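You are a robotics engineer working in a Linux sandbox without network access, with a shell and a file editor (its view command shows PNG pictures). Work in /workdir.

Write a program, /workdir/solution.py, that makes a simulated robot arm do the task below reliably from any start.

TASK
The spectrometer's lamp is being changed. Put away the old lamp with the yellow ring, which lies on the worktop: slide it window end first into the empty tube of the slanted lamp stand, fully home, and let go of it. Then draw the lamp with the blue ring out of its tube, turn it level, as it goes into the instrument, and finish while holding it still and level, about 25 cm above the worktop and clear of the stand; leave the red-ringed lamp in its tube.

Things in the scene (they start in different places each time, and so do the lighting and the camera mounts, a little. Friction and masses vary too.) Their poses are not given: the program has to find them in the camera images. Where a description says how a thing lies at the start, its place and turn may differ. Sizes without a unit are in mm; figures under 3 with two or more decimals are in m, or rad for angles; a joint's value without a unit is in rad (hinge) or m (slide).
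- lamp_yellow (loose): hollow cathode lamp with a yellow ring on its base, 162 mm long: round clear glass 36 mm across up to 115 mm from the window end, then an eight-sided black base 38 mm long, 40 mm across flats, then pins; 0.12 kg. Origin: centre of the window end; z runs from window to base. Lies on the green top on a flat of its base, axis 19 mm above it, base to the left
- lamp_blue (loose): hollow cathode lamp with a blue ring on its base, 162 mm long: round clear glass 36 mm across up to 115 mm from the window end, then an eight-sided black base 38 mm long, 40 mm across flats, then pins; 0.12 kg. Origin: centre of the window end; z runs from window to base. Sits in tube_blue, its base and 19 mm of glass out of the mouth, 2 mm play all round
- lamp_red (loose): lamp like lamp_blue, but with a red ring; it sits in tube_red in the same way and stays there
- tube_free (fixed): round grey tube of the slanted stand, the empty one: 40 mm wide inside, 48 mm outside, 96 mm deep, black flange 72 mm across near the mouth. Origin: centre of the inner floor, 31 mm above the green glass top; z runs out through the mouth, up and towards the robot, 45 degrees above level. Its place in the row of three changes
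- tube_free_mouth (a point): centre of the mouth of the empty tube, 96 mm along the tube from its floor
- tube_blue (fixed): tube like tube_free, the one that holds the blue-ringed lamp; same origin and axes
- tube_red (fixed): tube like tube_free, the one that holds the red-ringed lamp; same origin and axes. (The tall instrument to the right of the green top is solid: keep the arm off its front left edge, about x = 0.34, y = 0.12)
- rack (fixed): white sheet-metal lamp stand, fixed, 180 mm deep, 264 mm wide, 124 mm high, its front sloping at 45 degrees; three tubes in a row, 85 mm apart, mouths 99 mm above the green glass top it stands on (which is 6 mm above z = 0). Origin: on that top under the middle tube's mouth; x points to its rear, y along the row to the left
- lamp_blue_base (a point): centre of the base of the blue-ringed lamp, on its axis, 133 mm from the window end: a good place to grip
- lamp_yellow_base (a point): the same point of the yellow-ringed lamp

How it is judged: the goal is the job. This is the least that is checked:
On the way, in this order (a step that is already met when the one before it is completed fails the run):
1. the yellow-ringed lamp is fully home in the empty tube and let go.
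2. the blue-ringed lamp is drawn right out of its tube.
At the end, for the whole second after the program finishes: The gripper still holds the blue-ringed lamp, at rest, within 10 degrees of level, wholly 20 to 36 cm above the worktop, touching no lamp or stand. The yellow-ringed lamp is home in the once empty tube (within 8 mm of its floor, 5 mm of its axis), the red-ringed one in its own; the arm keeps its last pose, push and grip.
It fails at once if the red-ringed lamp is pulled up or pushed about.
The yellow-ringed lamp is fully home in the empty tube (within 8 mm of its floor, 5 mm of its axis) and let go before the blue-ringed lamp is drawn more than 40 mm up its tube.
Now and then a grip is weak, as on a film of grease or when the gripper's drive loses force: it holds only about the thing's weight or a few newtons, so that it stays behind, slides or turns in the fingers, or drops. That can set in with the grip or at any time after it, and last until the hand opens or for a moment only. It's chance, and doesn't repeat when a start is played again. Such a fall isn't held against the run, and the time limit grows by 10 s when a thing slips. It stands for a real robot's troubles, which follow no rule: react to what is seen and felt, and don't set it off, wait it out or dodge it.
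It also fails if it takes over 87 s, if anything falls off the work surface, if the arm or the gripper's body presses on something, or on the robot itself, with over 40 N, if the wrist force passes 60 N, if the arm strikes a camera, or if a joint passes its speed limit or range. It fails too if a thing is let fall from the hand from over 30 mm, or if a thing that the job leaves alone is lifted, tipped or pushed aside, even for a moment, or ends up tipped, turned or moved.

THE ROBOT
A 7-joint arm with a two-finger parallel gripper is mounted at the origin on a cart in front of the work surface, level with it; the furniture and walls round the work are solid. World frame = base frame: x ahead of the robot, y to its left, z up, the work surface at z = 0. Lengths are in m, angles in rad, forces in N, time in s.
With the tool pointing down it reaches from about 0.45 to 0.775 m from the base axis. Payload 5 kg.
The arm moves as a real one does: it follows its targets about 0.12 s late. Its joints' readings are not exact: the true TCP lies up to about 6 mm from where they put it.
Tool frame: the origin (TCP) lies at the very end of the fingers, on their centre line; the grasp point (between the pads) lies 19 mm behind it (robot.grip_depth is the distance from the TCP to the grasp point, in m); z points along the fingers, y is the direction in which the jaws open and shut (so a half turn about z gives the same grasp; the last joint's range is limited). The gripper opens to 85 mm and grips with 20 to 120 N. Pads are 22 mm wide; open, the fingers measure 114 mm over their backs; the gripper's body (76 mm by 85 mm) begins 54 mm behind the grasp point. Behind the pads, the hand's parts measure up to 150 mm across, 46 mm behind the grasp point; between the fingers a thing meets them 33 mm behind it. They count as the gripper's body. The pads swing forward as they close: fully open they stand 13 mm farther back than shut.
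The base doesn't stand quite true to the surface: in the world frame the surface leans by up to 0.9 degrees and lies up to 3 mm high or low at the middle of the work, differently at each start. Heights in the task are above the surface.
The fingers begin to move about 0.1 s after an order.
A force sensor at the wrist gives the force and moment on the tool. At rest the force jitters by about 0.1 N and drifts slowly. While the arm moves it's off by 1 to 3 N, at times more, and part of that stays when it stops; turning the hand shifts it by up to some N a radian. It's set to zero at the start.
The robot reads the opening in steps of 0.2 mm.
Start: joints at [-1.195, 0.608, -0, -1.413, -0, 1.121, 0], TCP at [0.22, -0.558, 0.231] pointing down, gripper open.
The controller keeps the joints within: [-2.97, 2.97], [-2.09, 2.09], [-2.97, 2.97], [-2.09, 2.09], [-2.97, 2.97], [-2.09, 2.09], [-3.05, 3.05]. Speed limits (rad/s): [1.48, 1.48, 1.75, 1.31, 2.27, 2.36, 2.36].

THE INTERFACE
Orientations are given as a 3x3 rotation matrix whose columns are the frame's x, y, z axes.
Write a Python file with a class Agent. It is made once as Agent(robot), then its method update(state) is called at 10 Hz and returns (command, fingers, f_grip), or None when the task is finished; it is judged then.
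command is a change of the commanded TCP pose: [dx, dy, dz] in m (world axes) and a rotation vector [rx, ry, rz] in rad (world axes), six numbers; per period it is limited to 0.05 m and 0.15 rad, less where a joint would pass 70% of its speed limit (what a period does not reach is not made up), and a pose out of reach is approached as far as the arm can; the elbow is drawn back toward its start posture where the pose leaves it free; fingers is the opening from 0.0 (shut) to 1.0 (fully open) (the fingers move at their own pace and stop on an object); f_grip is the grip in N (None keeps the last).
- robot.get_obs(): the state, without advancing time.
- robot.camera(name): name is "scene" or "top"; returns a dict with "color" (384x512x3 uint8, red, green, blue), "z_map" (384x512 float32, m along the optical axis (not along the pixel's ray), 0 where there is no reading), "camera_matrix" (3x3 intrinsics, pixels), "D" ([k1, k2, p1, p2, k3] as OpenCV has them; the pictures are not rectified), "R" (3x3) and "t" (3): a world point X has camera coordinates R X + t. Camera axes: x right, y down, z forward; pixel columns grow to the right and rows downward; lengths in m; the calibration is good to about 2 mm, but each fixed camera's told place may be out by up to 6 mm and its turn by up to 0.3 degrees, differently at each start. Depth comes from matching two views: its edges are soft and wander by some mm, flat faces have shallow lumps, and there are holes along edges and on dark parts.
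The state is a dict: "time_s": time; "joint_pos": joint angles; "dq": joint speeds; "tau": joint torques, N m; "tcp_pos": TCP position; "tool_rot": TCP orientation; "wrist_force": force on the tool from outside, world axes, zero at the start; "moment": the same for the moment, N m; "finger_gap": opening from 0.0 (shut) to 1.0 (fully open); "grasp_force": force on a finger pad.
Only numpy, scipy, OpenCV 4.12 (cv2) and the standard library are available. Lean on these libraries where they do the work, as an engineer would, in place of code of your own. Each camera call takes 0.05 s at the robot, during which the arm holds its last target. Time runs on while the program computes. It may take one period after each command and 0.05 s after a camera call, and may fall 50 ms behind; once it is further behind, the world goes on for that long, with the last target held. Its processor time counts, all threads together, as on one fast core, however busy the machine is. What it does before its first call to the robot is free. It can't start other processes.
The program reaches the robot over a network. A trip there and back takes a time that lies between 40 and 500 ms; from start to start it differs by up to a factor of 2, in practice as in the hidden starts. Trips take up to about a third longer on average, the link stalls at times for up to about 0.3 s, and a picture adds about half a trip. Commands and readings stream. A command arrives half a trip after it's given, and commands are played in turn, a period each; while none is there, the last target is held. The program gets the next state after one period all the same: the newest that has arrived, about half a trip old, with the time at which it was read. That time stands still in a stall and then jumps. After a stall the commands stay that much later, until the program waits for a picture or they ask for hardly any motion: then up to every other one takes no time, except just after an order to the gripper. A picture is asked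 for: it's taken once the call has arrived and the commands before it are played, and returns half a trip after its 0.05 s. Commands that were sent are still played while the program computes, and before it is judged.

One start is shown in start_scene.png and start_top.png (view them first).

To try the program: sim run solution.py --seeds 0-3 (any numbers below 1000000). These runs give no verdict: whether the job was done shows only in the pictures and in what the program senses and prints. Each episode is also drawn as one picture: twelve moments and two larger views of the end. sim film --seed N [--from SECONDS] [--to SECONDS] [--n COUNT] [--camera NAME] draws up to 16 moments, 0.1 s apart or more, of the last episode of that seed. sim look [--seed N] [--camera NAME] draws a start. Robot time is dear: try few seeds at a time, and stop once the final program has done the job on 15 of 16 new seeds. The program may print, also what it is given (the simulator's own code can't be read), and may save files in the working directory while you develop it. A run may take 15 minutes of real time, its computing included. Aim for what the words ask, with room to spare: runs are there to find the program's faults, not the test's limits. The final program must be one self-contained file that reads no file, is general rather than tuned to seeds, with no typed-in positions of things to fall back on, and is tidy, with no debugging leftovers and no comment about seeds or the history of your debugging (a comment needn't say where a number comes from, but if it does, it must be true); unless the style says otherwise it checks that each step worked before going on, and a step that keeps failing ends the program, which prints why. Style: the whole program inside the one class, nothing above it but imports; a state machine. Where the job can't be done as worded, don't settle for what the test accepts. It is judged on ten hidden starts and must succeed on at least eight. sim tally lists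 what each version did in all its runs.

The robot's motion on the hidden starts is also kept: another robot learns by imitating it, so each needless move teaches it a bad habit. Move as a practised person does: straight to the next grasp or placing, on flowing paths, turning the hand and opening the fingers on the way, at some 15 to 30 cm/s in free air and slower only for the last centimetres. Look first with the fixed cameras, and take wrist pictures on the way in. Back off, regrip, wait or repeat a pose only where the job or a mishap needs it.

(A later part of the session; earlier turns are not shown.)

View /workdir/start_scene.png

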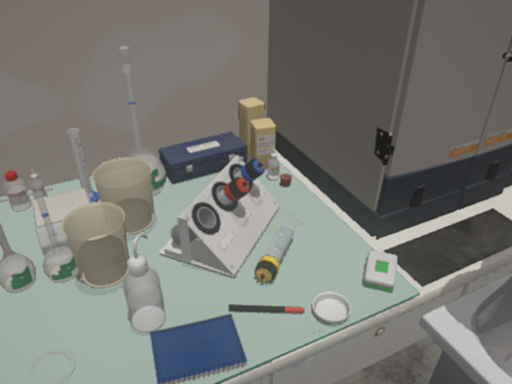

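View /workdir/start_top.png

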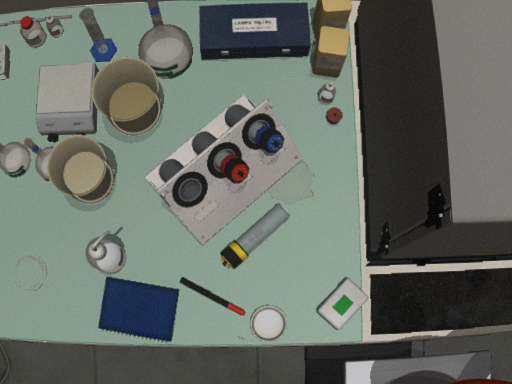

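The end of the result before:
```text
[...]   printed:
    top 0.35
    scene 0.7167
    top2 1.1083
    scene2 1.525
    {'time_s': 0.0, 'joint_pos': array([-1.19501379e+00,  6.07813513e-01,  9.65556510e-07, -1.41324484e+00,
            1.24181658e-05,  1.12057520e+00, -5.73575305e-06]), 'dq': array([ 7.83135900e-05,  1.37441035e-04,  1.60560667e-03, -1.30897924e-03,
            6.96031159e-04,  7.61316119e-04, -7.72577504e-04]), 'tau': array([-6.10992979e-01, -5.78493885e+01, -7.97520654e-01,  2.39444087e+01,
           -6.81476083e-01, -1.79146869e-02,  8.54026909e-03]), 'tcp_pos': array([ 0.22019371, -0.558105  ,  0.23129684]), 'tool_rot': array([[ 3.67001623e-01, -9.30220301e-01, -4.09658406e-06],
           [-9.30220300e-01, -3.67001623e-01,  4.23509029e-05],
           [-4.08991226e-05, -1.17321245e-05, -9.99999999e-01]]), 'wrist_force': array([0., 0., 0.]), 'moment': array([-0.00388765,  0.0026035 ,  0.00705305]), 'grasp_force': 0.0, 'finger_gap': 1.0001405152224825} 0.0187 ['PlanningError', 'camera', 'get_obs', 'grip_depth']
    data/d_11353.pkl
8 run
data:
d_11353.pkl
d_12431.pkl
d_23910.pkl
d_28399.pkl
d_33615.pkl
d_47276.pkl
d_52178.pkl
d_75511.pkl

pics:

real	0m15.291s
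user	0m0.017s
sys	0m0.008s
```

```bash
cd /workdir/data; i=0; for n in 28399 23910 12431 47276 52178 33615 75511 11353; do mv d_$n.pkl s$i.pkl; i=$((i+1)); done; cd ..; cat > v.py <<'E'
import pickle,numpy as np,cv2
np.set_printoptions(precision=4,suppress=True)
D=[pickle.load(open(f'data/s{i}.pkl','rb')) for i in range(8)]
for k in('top','scene'):
    for d in D[:3]:
        c=d[k];print(k,c['camera_matrix'].ravel(),c['D'],-c['R'].T@c['t'],c['R'].ravel())
    cv2.imwrite(f'pics/all_{k}.png',np.vstack([np.hstack([D[i+j][k]['color'][...,::-1] for j in range(4)]) for i in (0,4)]))
def cloud(c):
    v,u=np.mgrid[:384,:512]
    n=cv2.undistortPoints(np.stack([u,v],-1).reshape(-1,1,2).astype(float),c['camera_matrix'],np.array(c['D'])).reshape(384,512,2)
    P=np.dstack([n,np.ones((384,512))])*c['z_map'][...,None]
    return (P-c['t'])@c['R']
rows=[]
for k in('top','scene'):
    c=D[0][k];z=cloud(c)[...,2]
    im=cv2.applyColorMap(np.clip((z+.01)/.16*255,0,255).astype('u1'),cv2.COLORMAP_TURBO);im[c['z_map']==0]=0
    s=np.s_[80:300,120:340]
    rows.append(np.hstack([cv2.resize(a[s],None,fx=4,fy=4,interpolation=cv2.INTER_CUBIC) for a in(c['color'][...,::-1],im)]))
cv2.imwrite('pics/z.png',np.vstack(rows))
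E
python3 v.py
```

View /workdir/pics/all_top.png

View /workdir/pics/all_scene.png

View /workdir/pics/z.png

```text
top [714.1532   0.     252.3261   0.     714.1532 189.3367   0.       0.
   1.    ] [-0.4506  0.      0.      0.      0.    ] [0.2325 0.3617 1.3938] [-0.0044 -1.     -0.0073 -0.9783  0.0058 -0.2069  0.207   0.0062 -0.9783]
top [714.1532   0.     252.3261   0.     714.1532 189.3367   0.       0.
   1.    ] [-0.4506  0.      0.      0.      0.    ] [0.2491 0.3638 1.3894] [-0.019  -0.9998  0.0043 -0.9851  0.0179 -0.1711  0.171  -0.0075 -0.9852]
top [714.1532   0.     252.3261   0.     714.1532 189.3367   0.       0.
   1.    ] [-0.4506  0.      0.      0.      0.    ] [0.2144 0.3404 1.4139] [-0.0244 -0.9995 -0.0182 -0.9785  0.0276 -0.2044  0.2048  0.0128 -0.9787]
scene [441.9023   0.     253.7028   0.     441.9023 196.7784   0.       0.
   1.    ] [-0.0601  0.      0.      0.      0.    ] [-0.1888  0.662   0.6235] [-0.4599 -0.8874 -0.0315 -0.5     0.2881 -0.8167  0.7338 -0.3599 -0.5762]
scene [441.9023   0.     253.7028   0.     441.9023 196.7784   0.       0.
   1.    ] [-0.0601  0.      0.      0.      0.    ] [-0.165   0.6861  0.6285] [-0.4208 -0.9072  0.0009 -0.5252  0.2428 -0.8156  0.7397 -0.3437 -0.5786]
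scene [441.9023   0.     253.7028   0.     441.9023 196.7784   0.       0.
   1.    ] [-0.0601  0.      0.      0.      0.    ] [-0.1953  0.6604  0.6274] [-0.4324 -0.9016 -0.0101 -0.5175  0.2573 -0.8161  0.7384 -0.3476 -0.5779]
```

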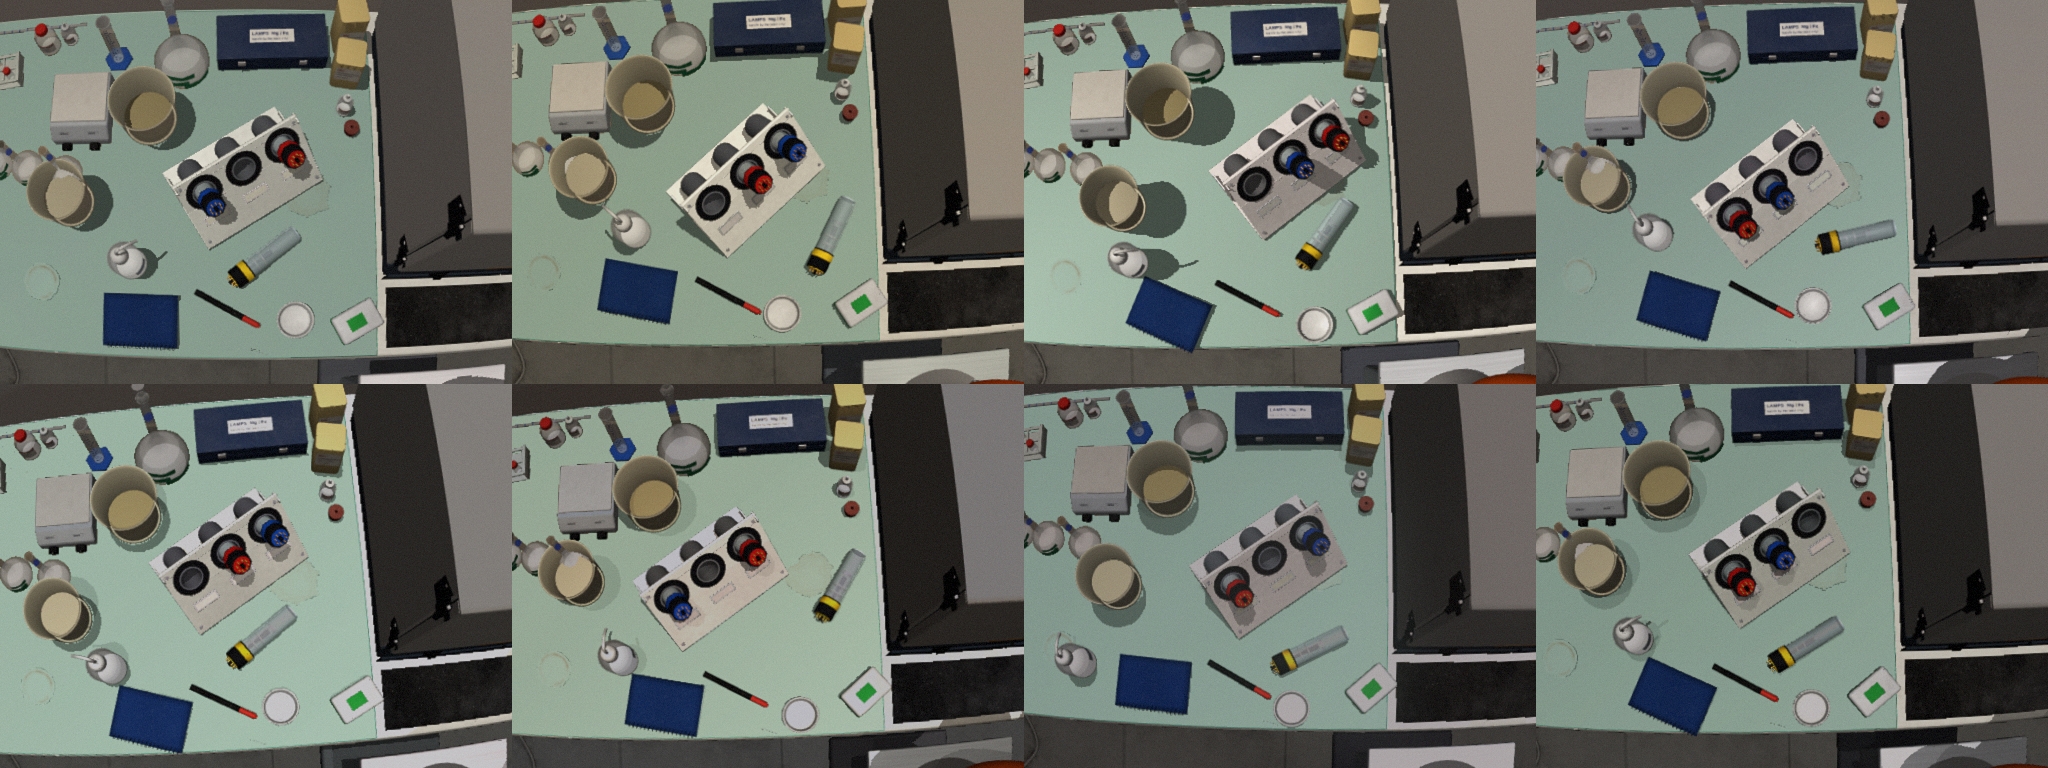

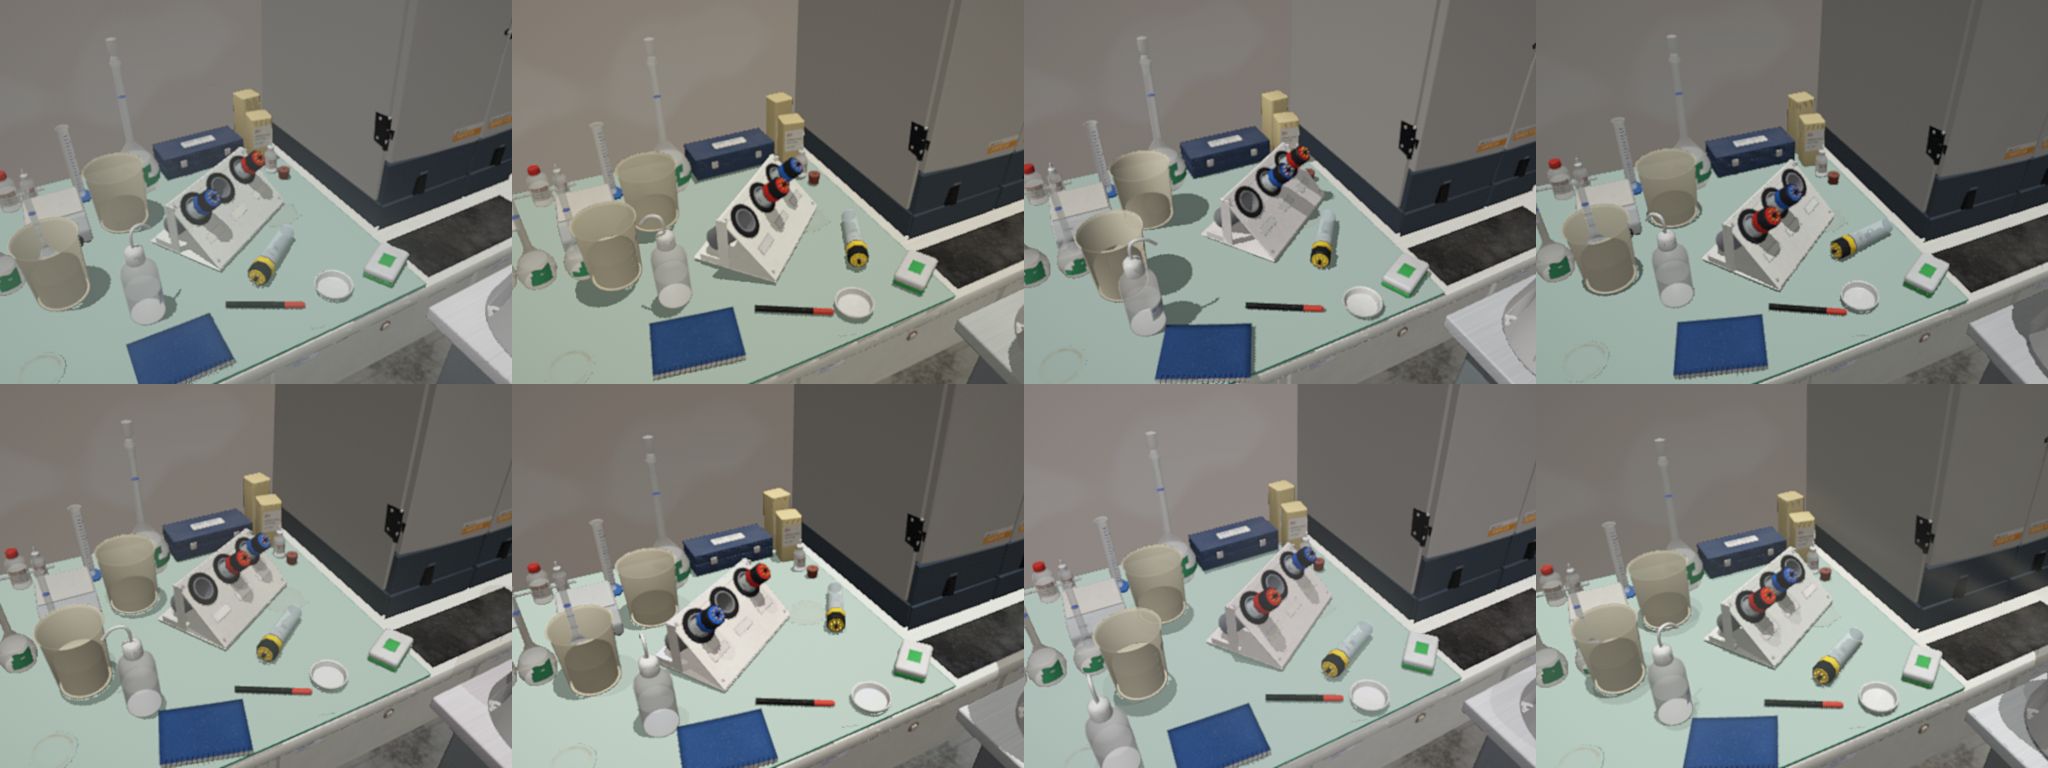

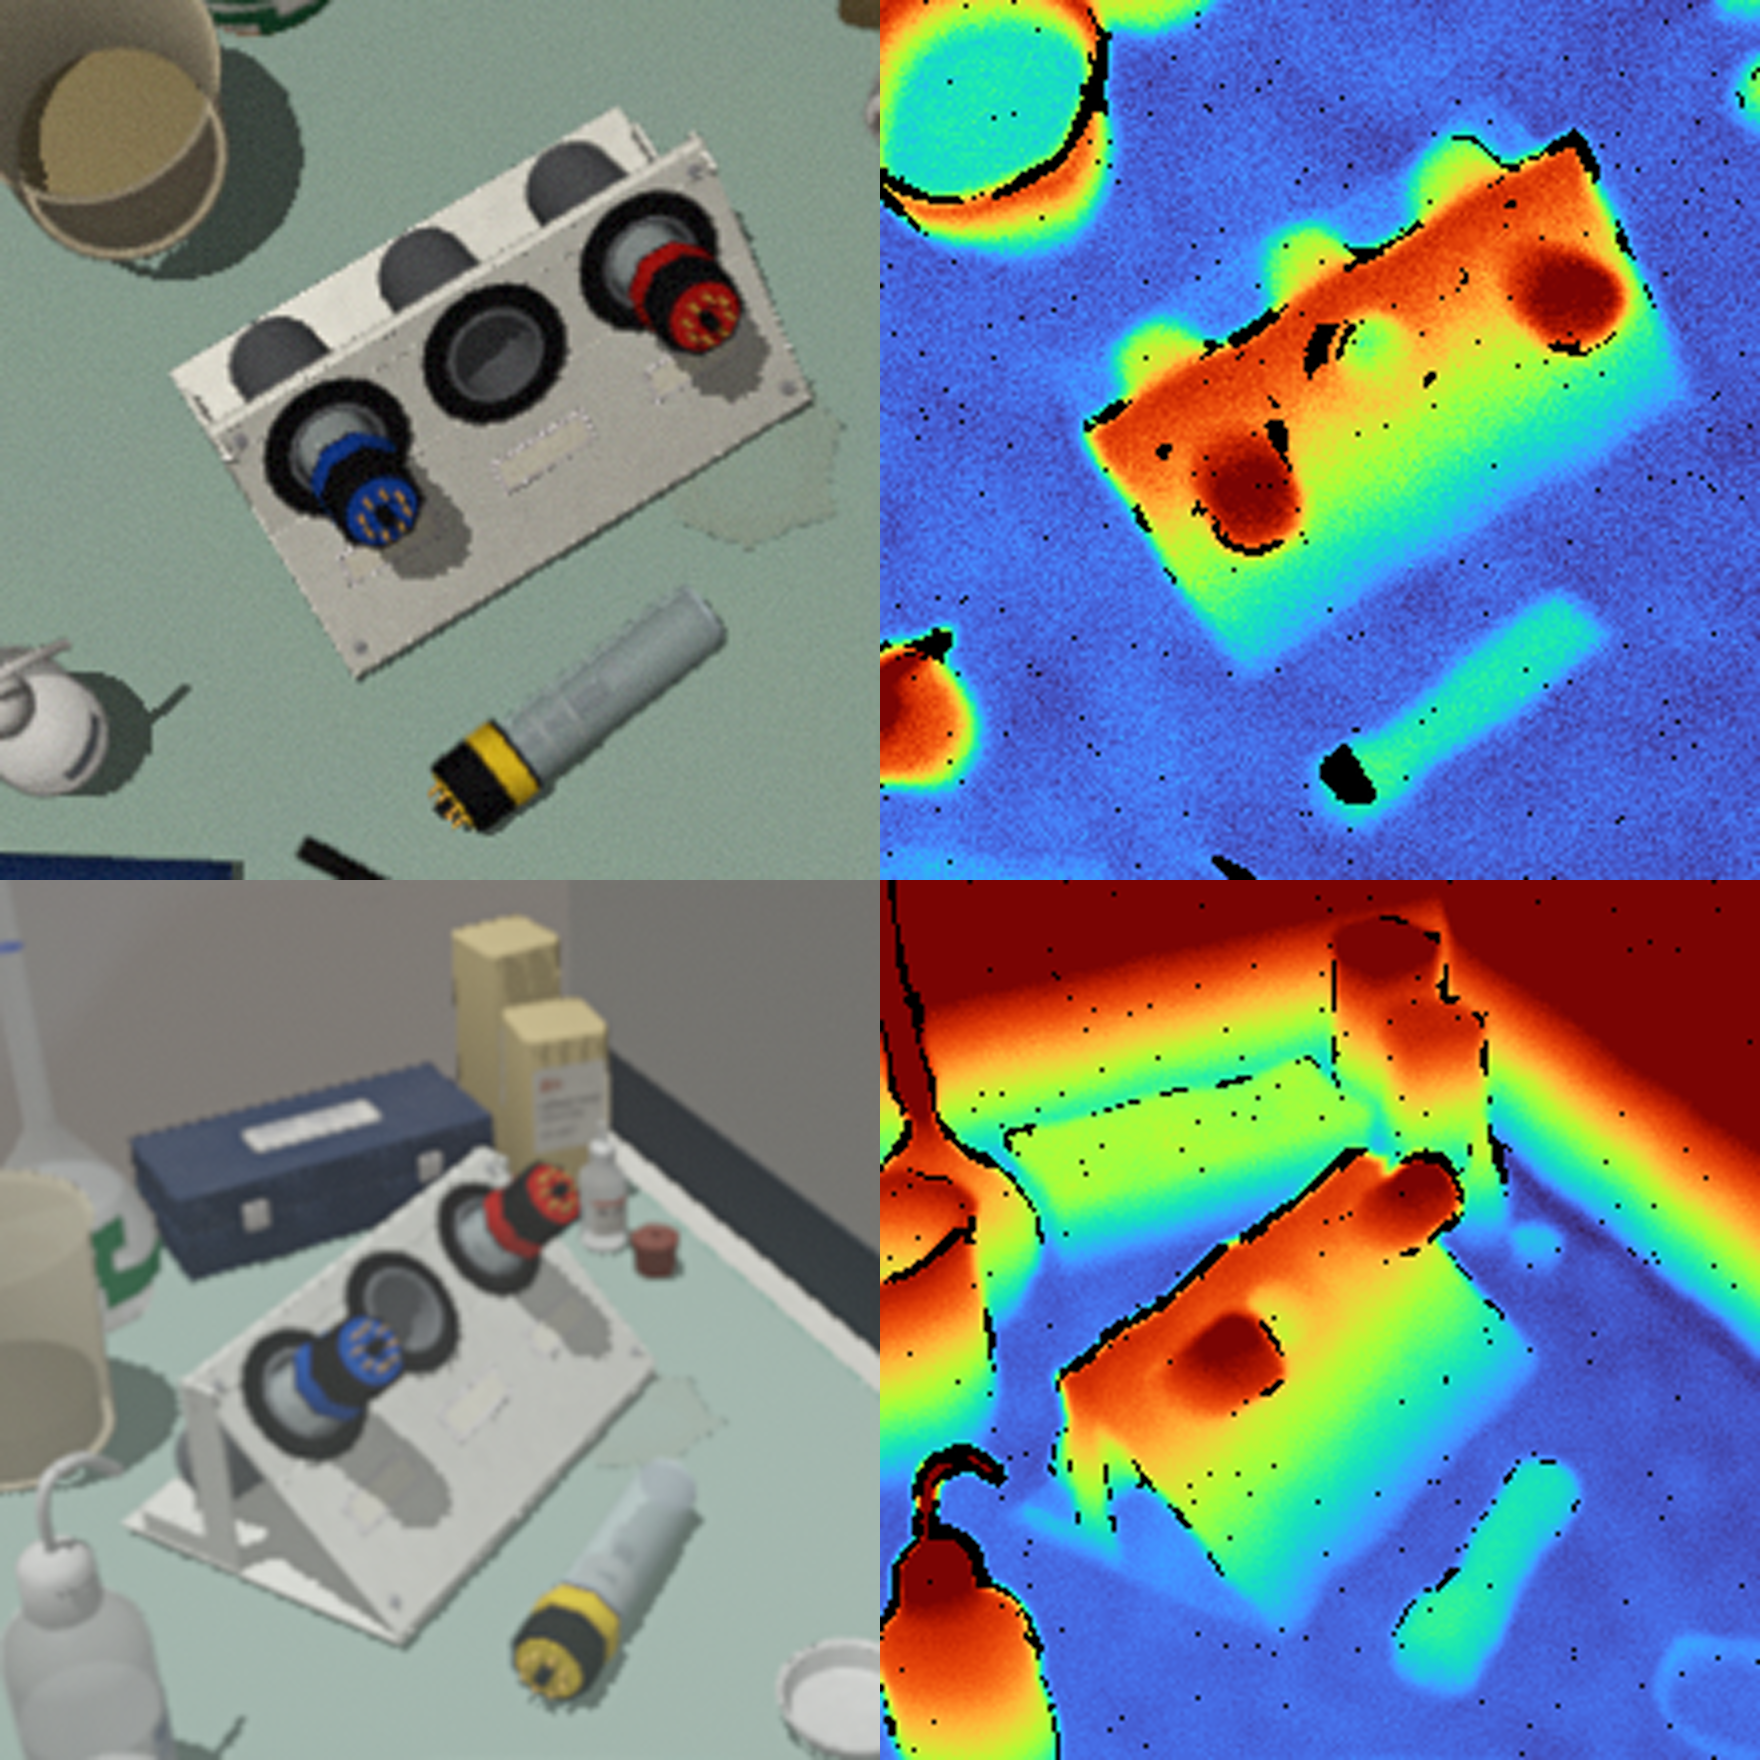

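```bash
cd /workdir; sim look --seed 0; sim look --seed 0 --camera foo; cat > common.py <<'E'
import pickle,numpy as np,cv2
np.set_printoptions(precision=4,suppress=True,linewidth=160)
def load(n): return pickle.load(open(f'data/{n}.pkl','rb'))
def cloud(c):
    v,u=np.mgrid[:384,:512]
    n=cv2.undistortPointsIter(np.stack([u,v],-1).reshape(-1,1,2).astype(float),c['camera_matrix'],np.array(c['D']),None,None,(3,20,1e-6)).reshape(384,512,2)
    P=np.dstack([n,np.ones((384,512))])*c['z_map'][...,None]
    return (P-c['t'])@c['R']
def proj(c,P):
    q=P@c['R'].T+c['t'];n=q[...,:2]/q[...,2:];n=n*(1+c['D'][0]*(n**2).sum(-1,keepdims=True));K=c['camera_matrix']
    return n*[K[0,0],K[1,1]]+K[:2,2]
E
cat > v.py <<'E'
from common import *
d=load('s0')
P=np.vstack([cloud(d[k])[d[k]['z_map']>0] for k in('top','scene')])
P=P[np.argsort(P[:,2])]
im=np.zeros((900,1200,3),'u1')
u=((1.0-P[:,1])*700).astype(int);v=((1.0-P[:,0])*700).astype(int);m=(u>=0)&(u<1199)&(v>=0)&(v<899)
col=cv2.applyColorMap(np.clip((P[:,2]+.02)/.6*255,0,255).astype('u1'),cv2.COLORMAP_TURBO)[:,0]
for a in(0,1):
  for b in(0,1): im[v[m]+a,u[m]+b]=col[m]
for g in np.arange(-.7,1.01,.1):
    p=int((1-g)*700);cv2.line(im,(p,0),(p,900),(90,90,90));cv2.line(im,(0,p),(1200,p),(90,90,90));cv2.putText(im,'%.1f'%g,(p,12),0,.4,(255,255,255));cv2.putText(im,'%.1f'%g,(0,p),0,.4,(255,255,255))
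cv2.imwrite('pics/z.png',im)
I=P[(P[:,1]<.15)&(P[:,0]>.25)&(P[:,0]<.7)]
for z in np.arange(0.02,.8,.05):
    s=I[(I[:,2]>z)&(I[:,2]<z+.05)]
    if len(s): print(round(z,2),len(s),np.percentile(s[:,0],[.5]),np.percentile(s[:,1],[0,99.5]),np.percentile(s[:,2],[50,99]))
E
python3 v.py; ls pics
```

View /workdir/pics/z.png

```text
picture: /workdir/pics/look_1.png
0.02 4895 [0.2532] [-0.3122  0.1486] [0.0448 0.0694]
0.07 5020 [0.327] [-0.2893  0.1213] [0.0952 0.1196]
0.12 5453 [0.3314] [-0.2715  0.1224] [0.1453 0.1695]
0.17 5594 [0.3306] [-0.2489  0.1259] [0.1962 0.2193]
0.22 6471 [0.3308] [-0.2218  0.1296] [0.2459 0.2695]
0.27 7080 [0.3314] [-0.1987  0.125 ] [0.2953 0.3195]
0.32 7482 [0.3316] [-0.1781  0.1227] [0.3458 0.3696]
0.37 8201 [0.3313] [-0.1565  0.1228] [0.3954 0.4196]
0.42 7464 [0.3317] [-0.1345  0.1219] [0.4428 0.4692]
0.47 2846 [0.3332] [0.0093 0.1208] [0.4928 0.5193]
0.52 2740 [0.3393] [0.0275 0.1264] [0.5462 0.5697]
0.57 3288 [0.3404] [0.0464 0.1271] [0.5944 0.6193]
0.62 11439 [0.3446] [0.025  0.1174] [0.6318 0.6352]
all_scene.png
all_top.png
look_1.png
z.png
refused: cameras: scene, top
```

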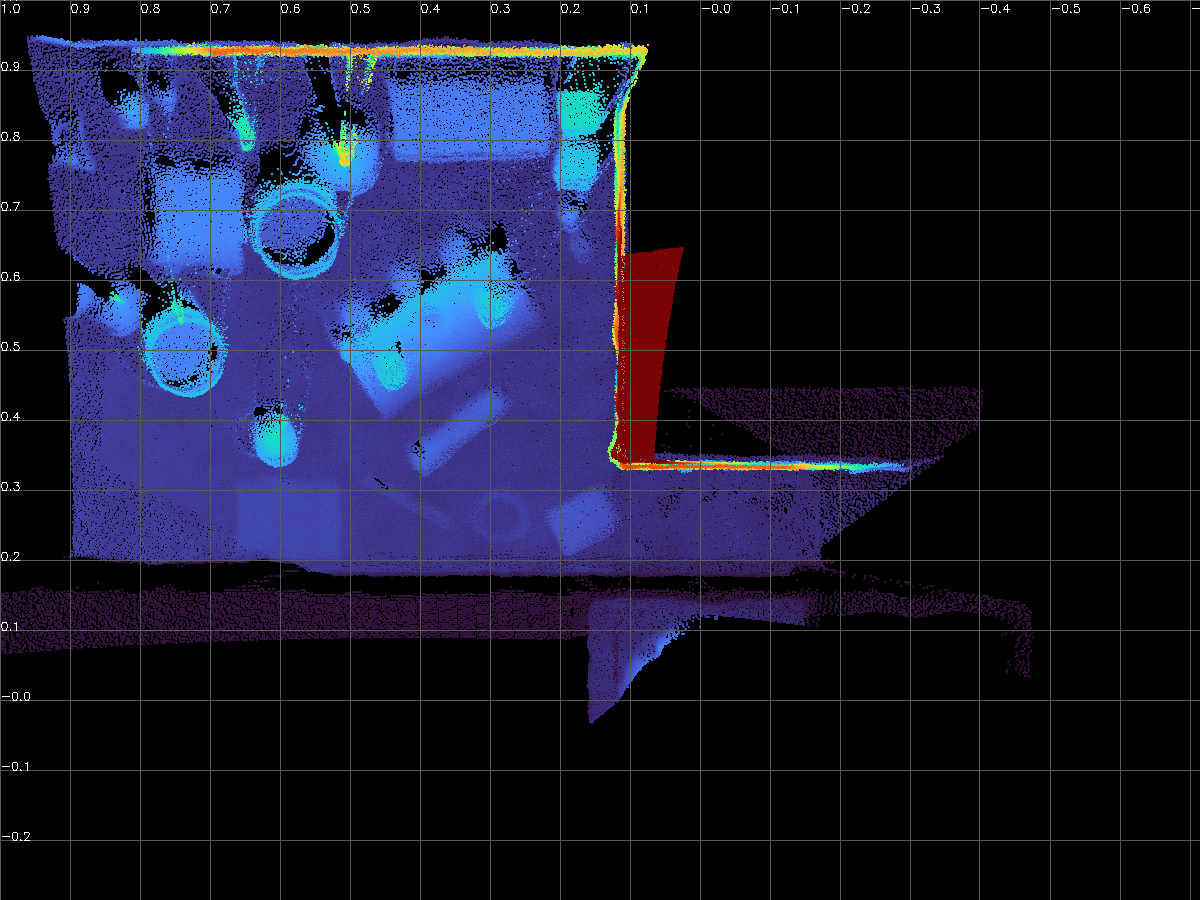

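```bash
cd /workdir; cat > fly.py <<'E'
import numpy as np, pickle
from scipy.spatial.transform import Rotation as Ro, Slerp
from scipy.interpolate import PchipInterpolator
def tool(yaw,t): return Ro.from_euler('ZY',[yaw,-t],degrees=True)*Ro.from_euler('x',np.pi)
class Agent:
    def __init__(s, robot):
        s.r=robot; s.g=s.run(); s.log=[]; s.d={}
    def move(s,pts,R1,v=.25):
        P=np.array([s.p]+pts);L=np.r_[0,np.cumsum(np.linalg.norm(np.diff(P,axis=0),axis=1))]
        f=PchipInterpolator(L/L[-1],P);sl=Slerp([0,1],Ro.concatenate([s.R,R1]))
        n=int(L[-1]/v*10)+1;u=np.cumsum(np.convolve(np.ones(n),np.ones(5)));u/=u[-1]
        for a in u:
            p=f(a);R=sl(a);c=np.r_[p-s.p,(R*s.R.inv()).as_rotvec()];s.p=p;s.R=R
            yield c,.75,40
    def wait(s,n,name):
        for i in range(n): yield np.zeros(6),.75,40
        print(name,s.st['time_s'],(s.st['tcp_pos']-s.p).round(4),(Ro.from_matrix(s.st['tool_rot'])*s.R.inv()).as_rotvec().round(4),s.st['joint_pos'].round(2),s.st['wrist_force'].round(2))
        for k in('top','scene'): s.d[name+k]=s.r.camera(k)
        s.d['log']=s.log;pickle.dump(s.d,open('data/fly.pkl','wb'))
    def run(s):
        s.p=s.st['tcp_pos'];s.R=Ro.from_matrix(s.st['tool_rot'])
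        yield from s.move([[.22,-.25,.46],[.22,0,.54],[.23,.2,.46],[.33,.40,.12]],tool(-55,30),.22)
        yield from s.wait(15,'a')
        yield from s.move([[.45,.33,.22]],tool(30,-15),.1)
        yield from s.wait(15,'b')
        yield from s.move([[.55,.29,.22]],tool(30,-15),.1)
        yield from s.wait(10,'c')
    def update(s, st):
        s.st=st;c=next(s.g,None);s.log.append((st,s.p,s.R.as_matrix()))
        if len(s.log)%5==0: print(round(st['time_s'],2),st['tcp_pos'].round(3),st['joint_pos'].round(2),st['wrist_force'].round(1))
        return c
E
sim run fly.py --seeds 0
```

```text
seed 0: ran (18.2 s)
  peaks (forces smoothed over 0.04 s; joint_speed as a share of its limit): {'wrist_N': 2.79, 'joint_speed': 0.55}
  printed:
    0.27 [ 0.22  -0.557  0.232] [-1.19  0.61  0.   -1.42  0.    1.12  0.  ] [ 0.1 -0.8 -0.8]
    0.75 [ 0.22  -0.514  0.277] [-1.17  0.46  0.01 -1.53 -0.    1.13  0.02] [-1.  -0.8  0.3]
    1.27 [ 0.22  -0.425  0.354] [-1.12  0.18  0.03 -1.7  -0.    1.19  0.07] [-0.5 -0.1 -0.2]
    1.77 [ 0.22  -0.337  0.414] [-1.06 -0.06  0.07 -1.8  -0.    1.28  0.15] [-0.4  0.7 -1. ]
    2.24 [ 0.22  -0.247  0.461] [-0.99 -0.28  0.13 -1.87  0.01  1.4   0.27] [-0.2 -0.5 -0.6]
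    2.76 [ 0.22  -0.142  0.507] [-0.88 -0.48  0.23 -1.87  0.03  1.55  0.45] [ 0.2  0.6 -1.5]
    3.26 [ 0.22  -0.046  0.536] [-0.76 -0.6   0.36 -1.83  0.06  1.67  0.67] [-0.1 -0.  -0.6]
    3.73 [0.221 0.053 0.532] [-0.64 -0.65  0.56 -1.81  0.11  1.71  0.95] [-1.2 -0.4 -0.8]
    4.26 [0.227 0.165 0.483] [-0.56 -0.6   0.9  -1.81  0.14  1.63  1.33] [-0.4 -0.5 -0.9]
    4.72 [0.236 0.236 0.429] [-0.62 -0.49  1.26 -1.8   0.08  1.51  1.62] [-0.9 -0.6 -1.3]
    5.22 [0.255 0.303 0.355] [-0.94 -0.57  1.67 -1.77  0.15  1.38  1.71] [-0.1 -1.  -1.4]
    5.76 [0.287 0.361 0.251] [-1.18 -0.82  1.9  -1.7   0.32  1.25  1.67] [-0.7 -0.6 -2.7]
    6.27 [0.322 0.395 0.145] [-1.32 -1.06  2.03 -1.61  0.46  1.14  1.66] [-1.1 -0.6 -3.2]
    6.78 [0.33 0.4  0.12] [-1.34 -1.12  2.04 -1.58  0.5   1.12  1.65] [-0.8 -0.6 -2.1]
    7.26 [0.33 0.4  0.12] [-1.34 -1.13  2.03 -1.58  0.51  1.13  1.64] [-0.9 -0.5 -2.1]
    a 7.5667 [-0.  0. -0.] [0.0001 0.     0.    ] [-1.33 -1.13  2.02 -1.58  0.52  1.13  1.63] [-0.77 -0.48 -2.05]
    8.79 [0.33 0.4  0.12] [-1.33 -1.14  2.01 -1.58  0.53  1.13  1.62] [-0.7 -0.5 -2.1]
    9.23 [0.335 0.397 0.124] [-1.34 -1.11  2.02 -1.6   0.53  1.11  1.54] [-1.6 -0.  -2.7]
    9.79 [0.368 0.378 0.151] [-1.5  -0.91  2.11 -1.66  0.51  1.03  1.  ] [-3.9 -0.6 -1.5]
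    10.29 [0.401 0.359 0.179] [-1.72 -0.81  2.2  -1.59  0.53  1.13  0.44] [-5.1 -2.4 -0.4]
    10.8 [0.435 0.339 0.207] [-1.95 -0.83  2.25 -1.41  0.57  1.38 -0.08] [-6.1 -4.8  0.8]
    11.27 [0.45 0.33 0.22] [-2.02 -0.89  2.22 -1.3   0.62  1.53 -0.31] [-5.9 -4.7  1.1]
    11.8 [0.45 0.33 0.22] [-1.98 -0.93  2.13 -1.3   0.69  1.56 -0.36] [-6.  -4.6  1. ]
    b 12.2833 [-0.  0. -0.] [-0.      0.0001  0.    ] [-1.96 -0.96  2.07 -1.3   0.73  1.58 -0.38] [-6.08 -4.68  0.85]
    12.28 [0.45 0.33 0.22] [-1.96 -0.96  2.07 -1.3   0.73  1.58 -0.38] [-6.1 -4.7  0.9]
    13.78 [0.452 0.329 0.22 ] [-1.95 -0.99  2.03 -1.3   0.77  1.6  -0.41] [-6.4 -4.4  1.2]
    14.3 [0.484 0.317 0.22 ] [-2.02 -1.03  2.01 -1.22  0.79  1.64 -0.44] [-6.2 -4.3  1.2]
    14.8 [0.529 0.299 0.22 ] [-2.14 -1.09  2.01 -1.09  0.82  1.69 -0.46] [-5.8 -4.9  1.4]
    15.26 [0.55 0.29 0.22] [-2.19 -1.12  1.99 -1.03  0.85  1.72 -0.47] [-5.9 -4.8  1.1]
    c 15.775 [-0.  0. -0.] [-0.0001  0.      0.    ] [-2.18 -1.13  1.97 -1.02  0.87  1.73 -0.48] [-6.12 -4.74  0.91]
    15.78 [0.55 0.29 0.22] [-2.18 -1.13  1.97 -1.02  0.87  1.73 -0.48] [-6.1 -4.7  0.9]
seed 0 drawn, picture: /workdir/pics/film_9_0.png
1 run
```

View /workdir/pics/film_9_0.png

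```bash
cd /workdir; cat > v.py <<'E'
from common import *
d=load('fly')
cv2.imwrite('pics/z.png',np.vstack([np.hstack([d[n+k]['color'][...,::-1] for n in 'abc']) for k in('top','scene')]))
E
python3 v.py
```

View /workdir/pics/z.png

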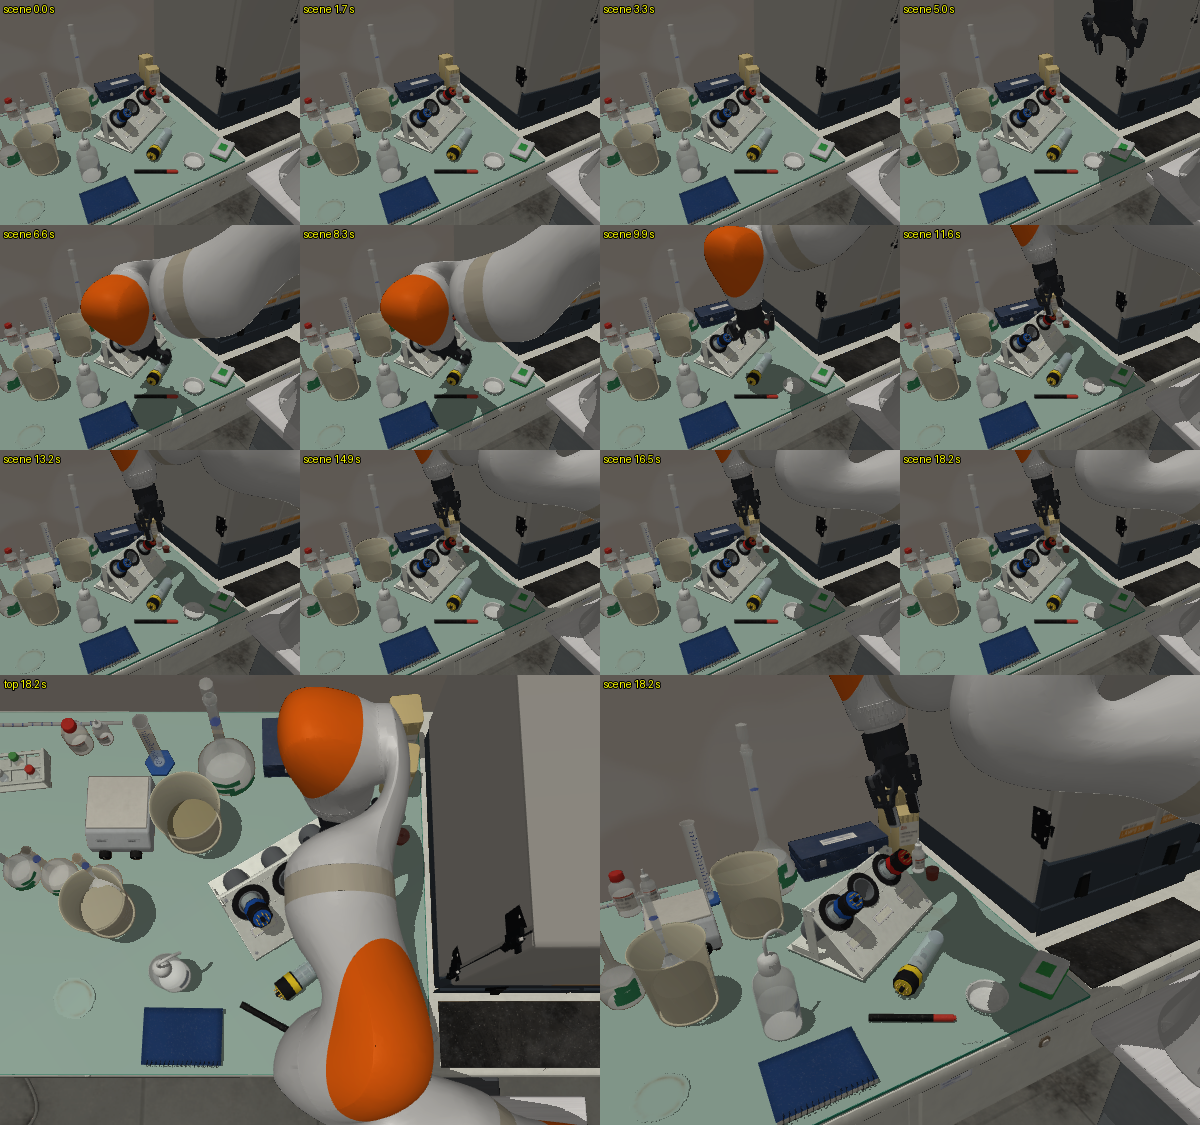

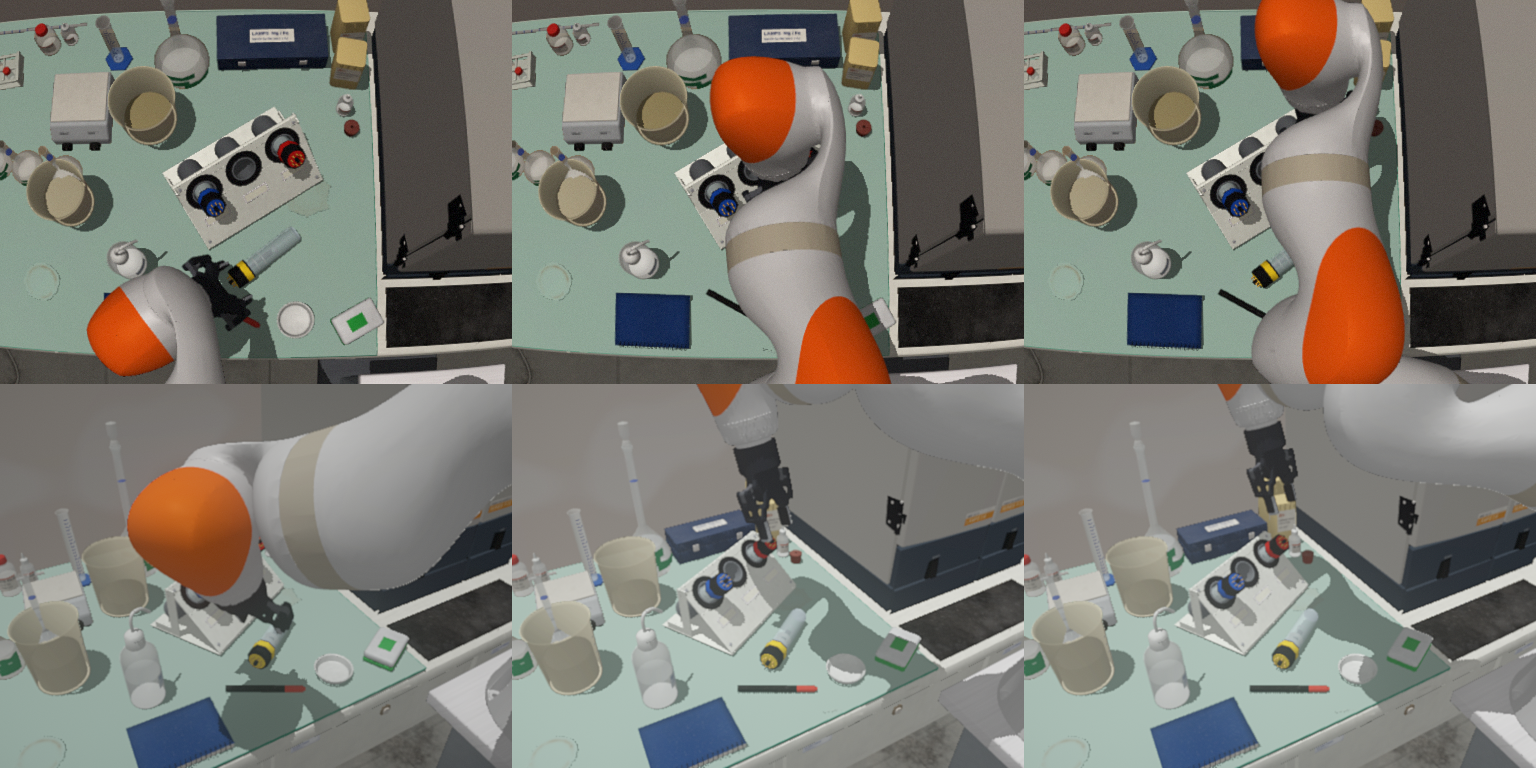

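```bash
cd /workdir; cat > kin.py <<'E'
from common import *
from scipy.spatial.transform import Rotation as Ro, Slerp
from scipy.interpolate import PchipInterpolator
Q0=np.array([-1.195,.6078,0,-1.4132,0,1.1206,0])
AX=np.array([[0,0,1],[0,1,0],[0,0,1],[0,-1,0],[0,0,1],[0,1,0],[0,0,1.]]);LN=[.36,0,.42,0,.4,0,.2994]
def fk(q):
    R=np.eye(3);p=np.zeros(3);O=[];A=[]
    for a,l,x in zip(AX,LN,q):
        O.append(p);A.append(R@a);R=R@cv2.Rodrigues(a*x)[0];p=p+R[:,2]*l
    O=np.array(O);A=np.array(A)
    return p,R@np.diag([-1,1,-1]),np.vstack([np.cross(A,p-O).T,A.T]),O
def step(q,p,R,k):
    for i in range(4):
        a,B,J,_=fk(q);Jp=J.T@np.linalg.inv(J@J.T+1e-5*np.eye(6))
        q=q+Jp@np.r_[p-a,cv2.Rodrigues(R@B.T)[0].ravel()]
        if i==0:q=q+k*(np.eye(7)-Jp@J)@(Q0-q)
    return q
if __name__=='__main__':
    L=load('fly')['log']
    for st,p,R in L[::40]: a,B,_,_=fk(st['joint_pos']);print(a-st['tcp_pos'],abs(B-st['tool_rot']).max())
    for i in range(66,len(L)-3,3):
        s,t=L[i][0],L[i+3][0];q=s['joint_pos'];J=fk(q)[2];n=np.linalg.svd(J)[2][-1];n*=np.sign(n[0])
        print(i,round(n@(t['joint_pos']-q)/3,4),round(n@(Q0-q),3),fk(q)[3][3])
E
python3 kin.py
```

```text
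[-0. -0.  0.] 1.9999999952680056
[ 0. -0.  0.] 1.9092466345154895
[ 0. -0.  0.] 1.732176600115052
[ 0. -0. -0.] 1.9317893629202734
66 0.0073 0.884 [-0.0854  0.3649  0.5496]
69 0.006 0.85 [-0.086   0.3678  0.5437]
72 0.0046 0.821 [-0.0877  0.3686  0.5412]
75 0.0083 0.799 [-0.0889  0.3693  0.5392]
78 0.0003 0.76 [-0.0911  0.3704  0.5357]
81 0.0021 0.76 [-0.0907  0.3702  0.5365]
84 0.0071 0.762 [-0.0841  0.3659  0.5482]
87 0.015 0.803 [-0.05    0.3457  0.5932]
90 0.024 0.86 [-0.009   0.323   0.6284]
93 0.0286 0.917 [0.0327 0.304  0.648 ]
96 0.0367 0.949 [0.071  0.2931 0.6524]
99 0.0249 0.946 [0.1141 0.2882 0.6434]
102 0.0352 0.895 [0.1344 0.2895 0.633 ]
105 0.0267 0.738 [0.1395 0.2981 0.6209]
108 0.0197 0.591 [0.1358 0.3067 0.6128]
111 0.0178 0.483 [0.1332 0.3129 0.6064]
114 0.0199 0.387 [0.1309 0.3185 0.6004]
117 0.0063 0.279 [0.1286 0.3247 0.5934]
120 0.0088 0.252 [0.1327 0.3258 0.5894]
123 0.0072 0.233 [0.1508 0.3247 0.5796]
126 0.0088 0.231 [0.1721 0.321  0.5692]
129 0.0081 0.238 [0.1993 0.3137 0.5557]
132 0.0062 0.234 [0.2161 0.3083 0.5461]
135 0.0068 0.21 [0.2189 0.3083 0.5427]
```

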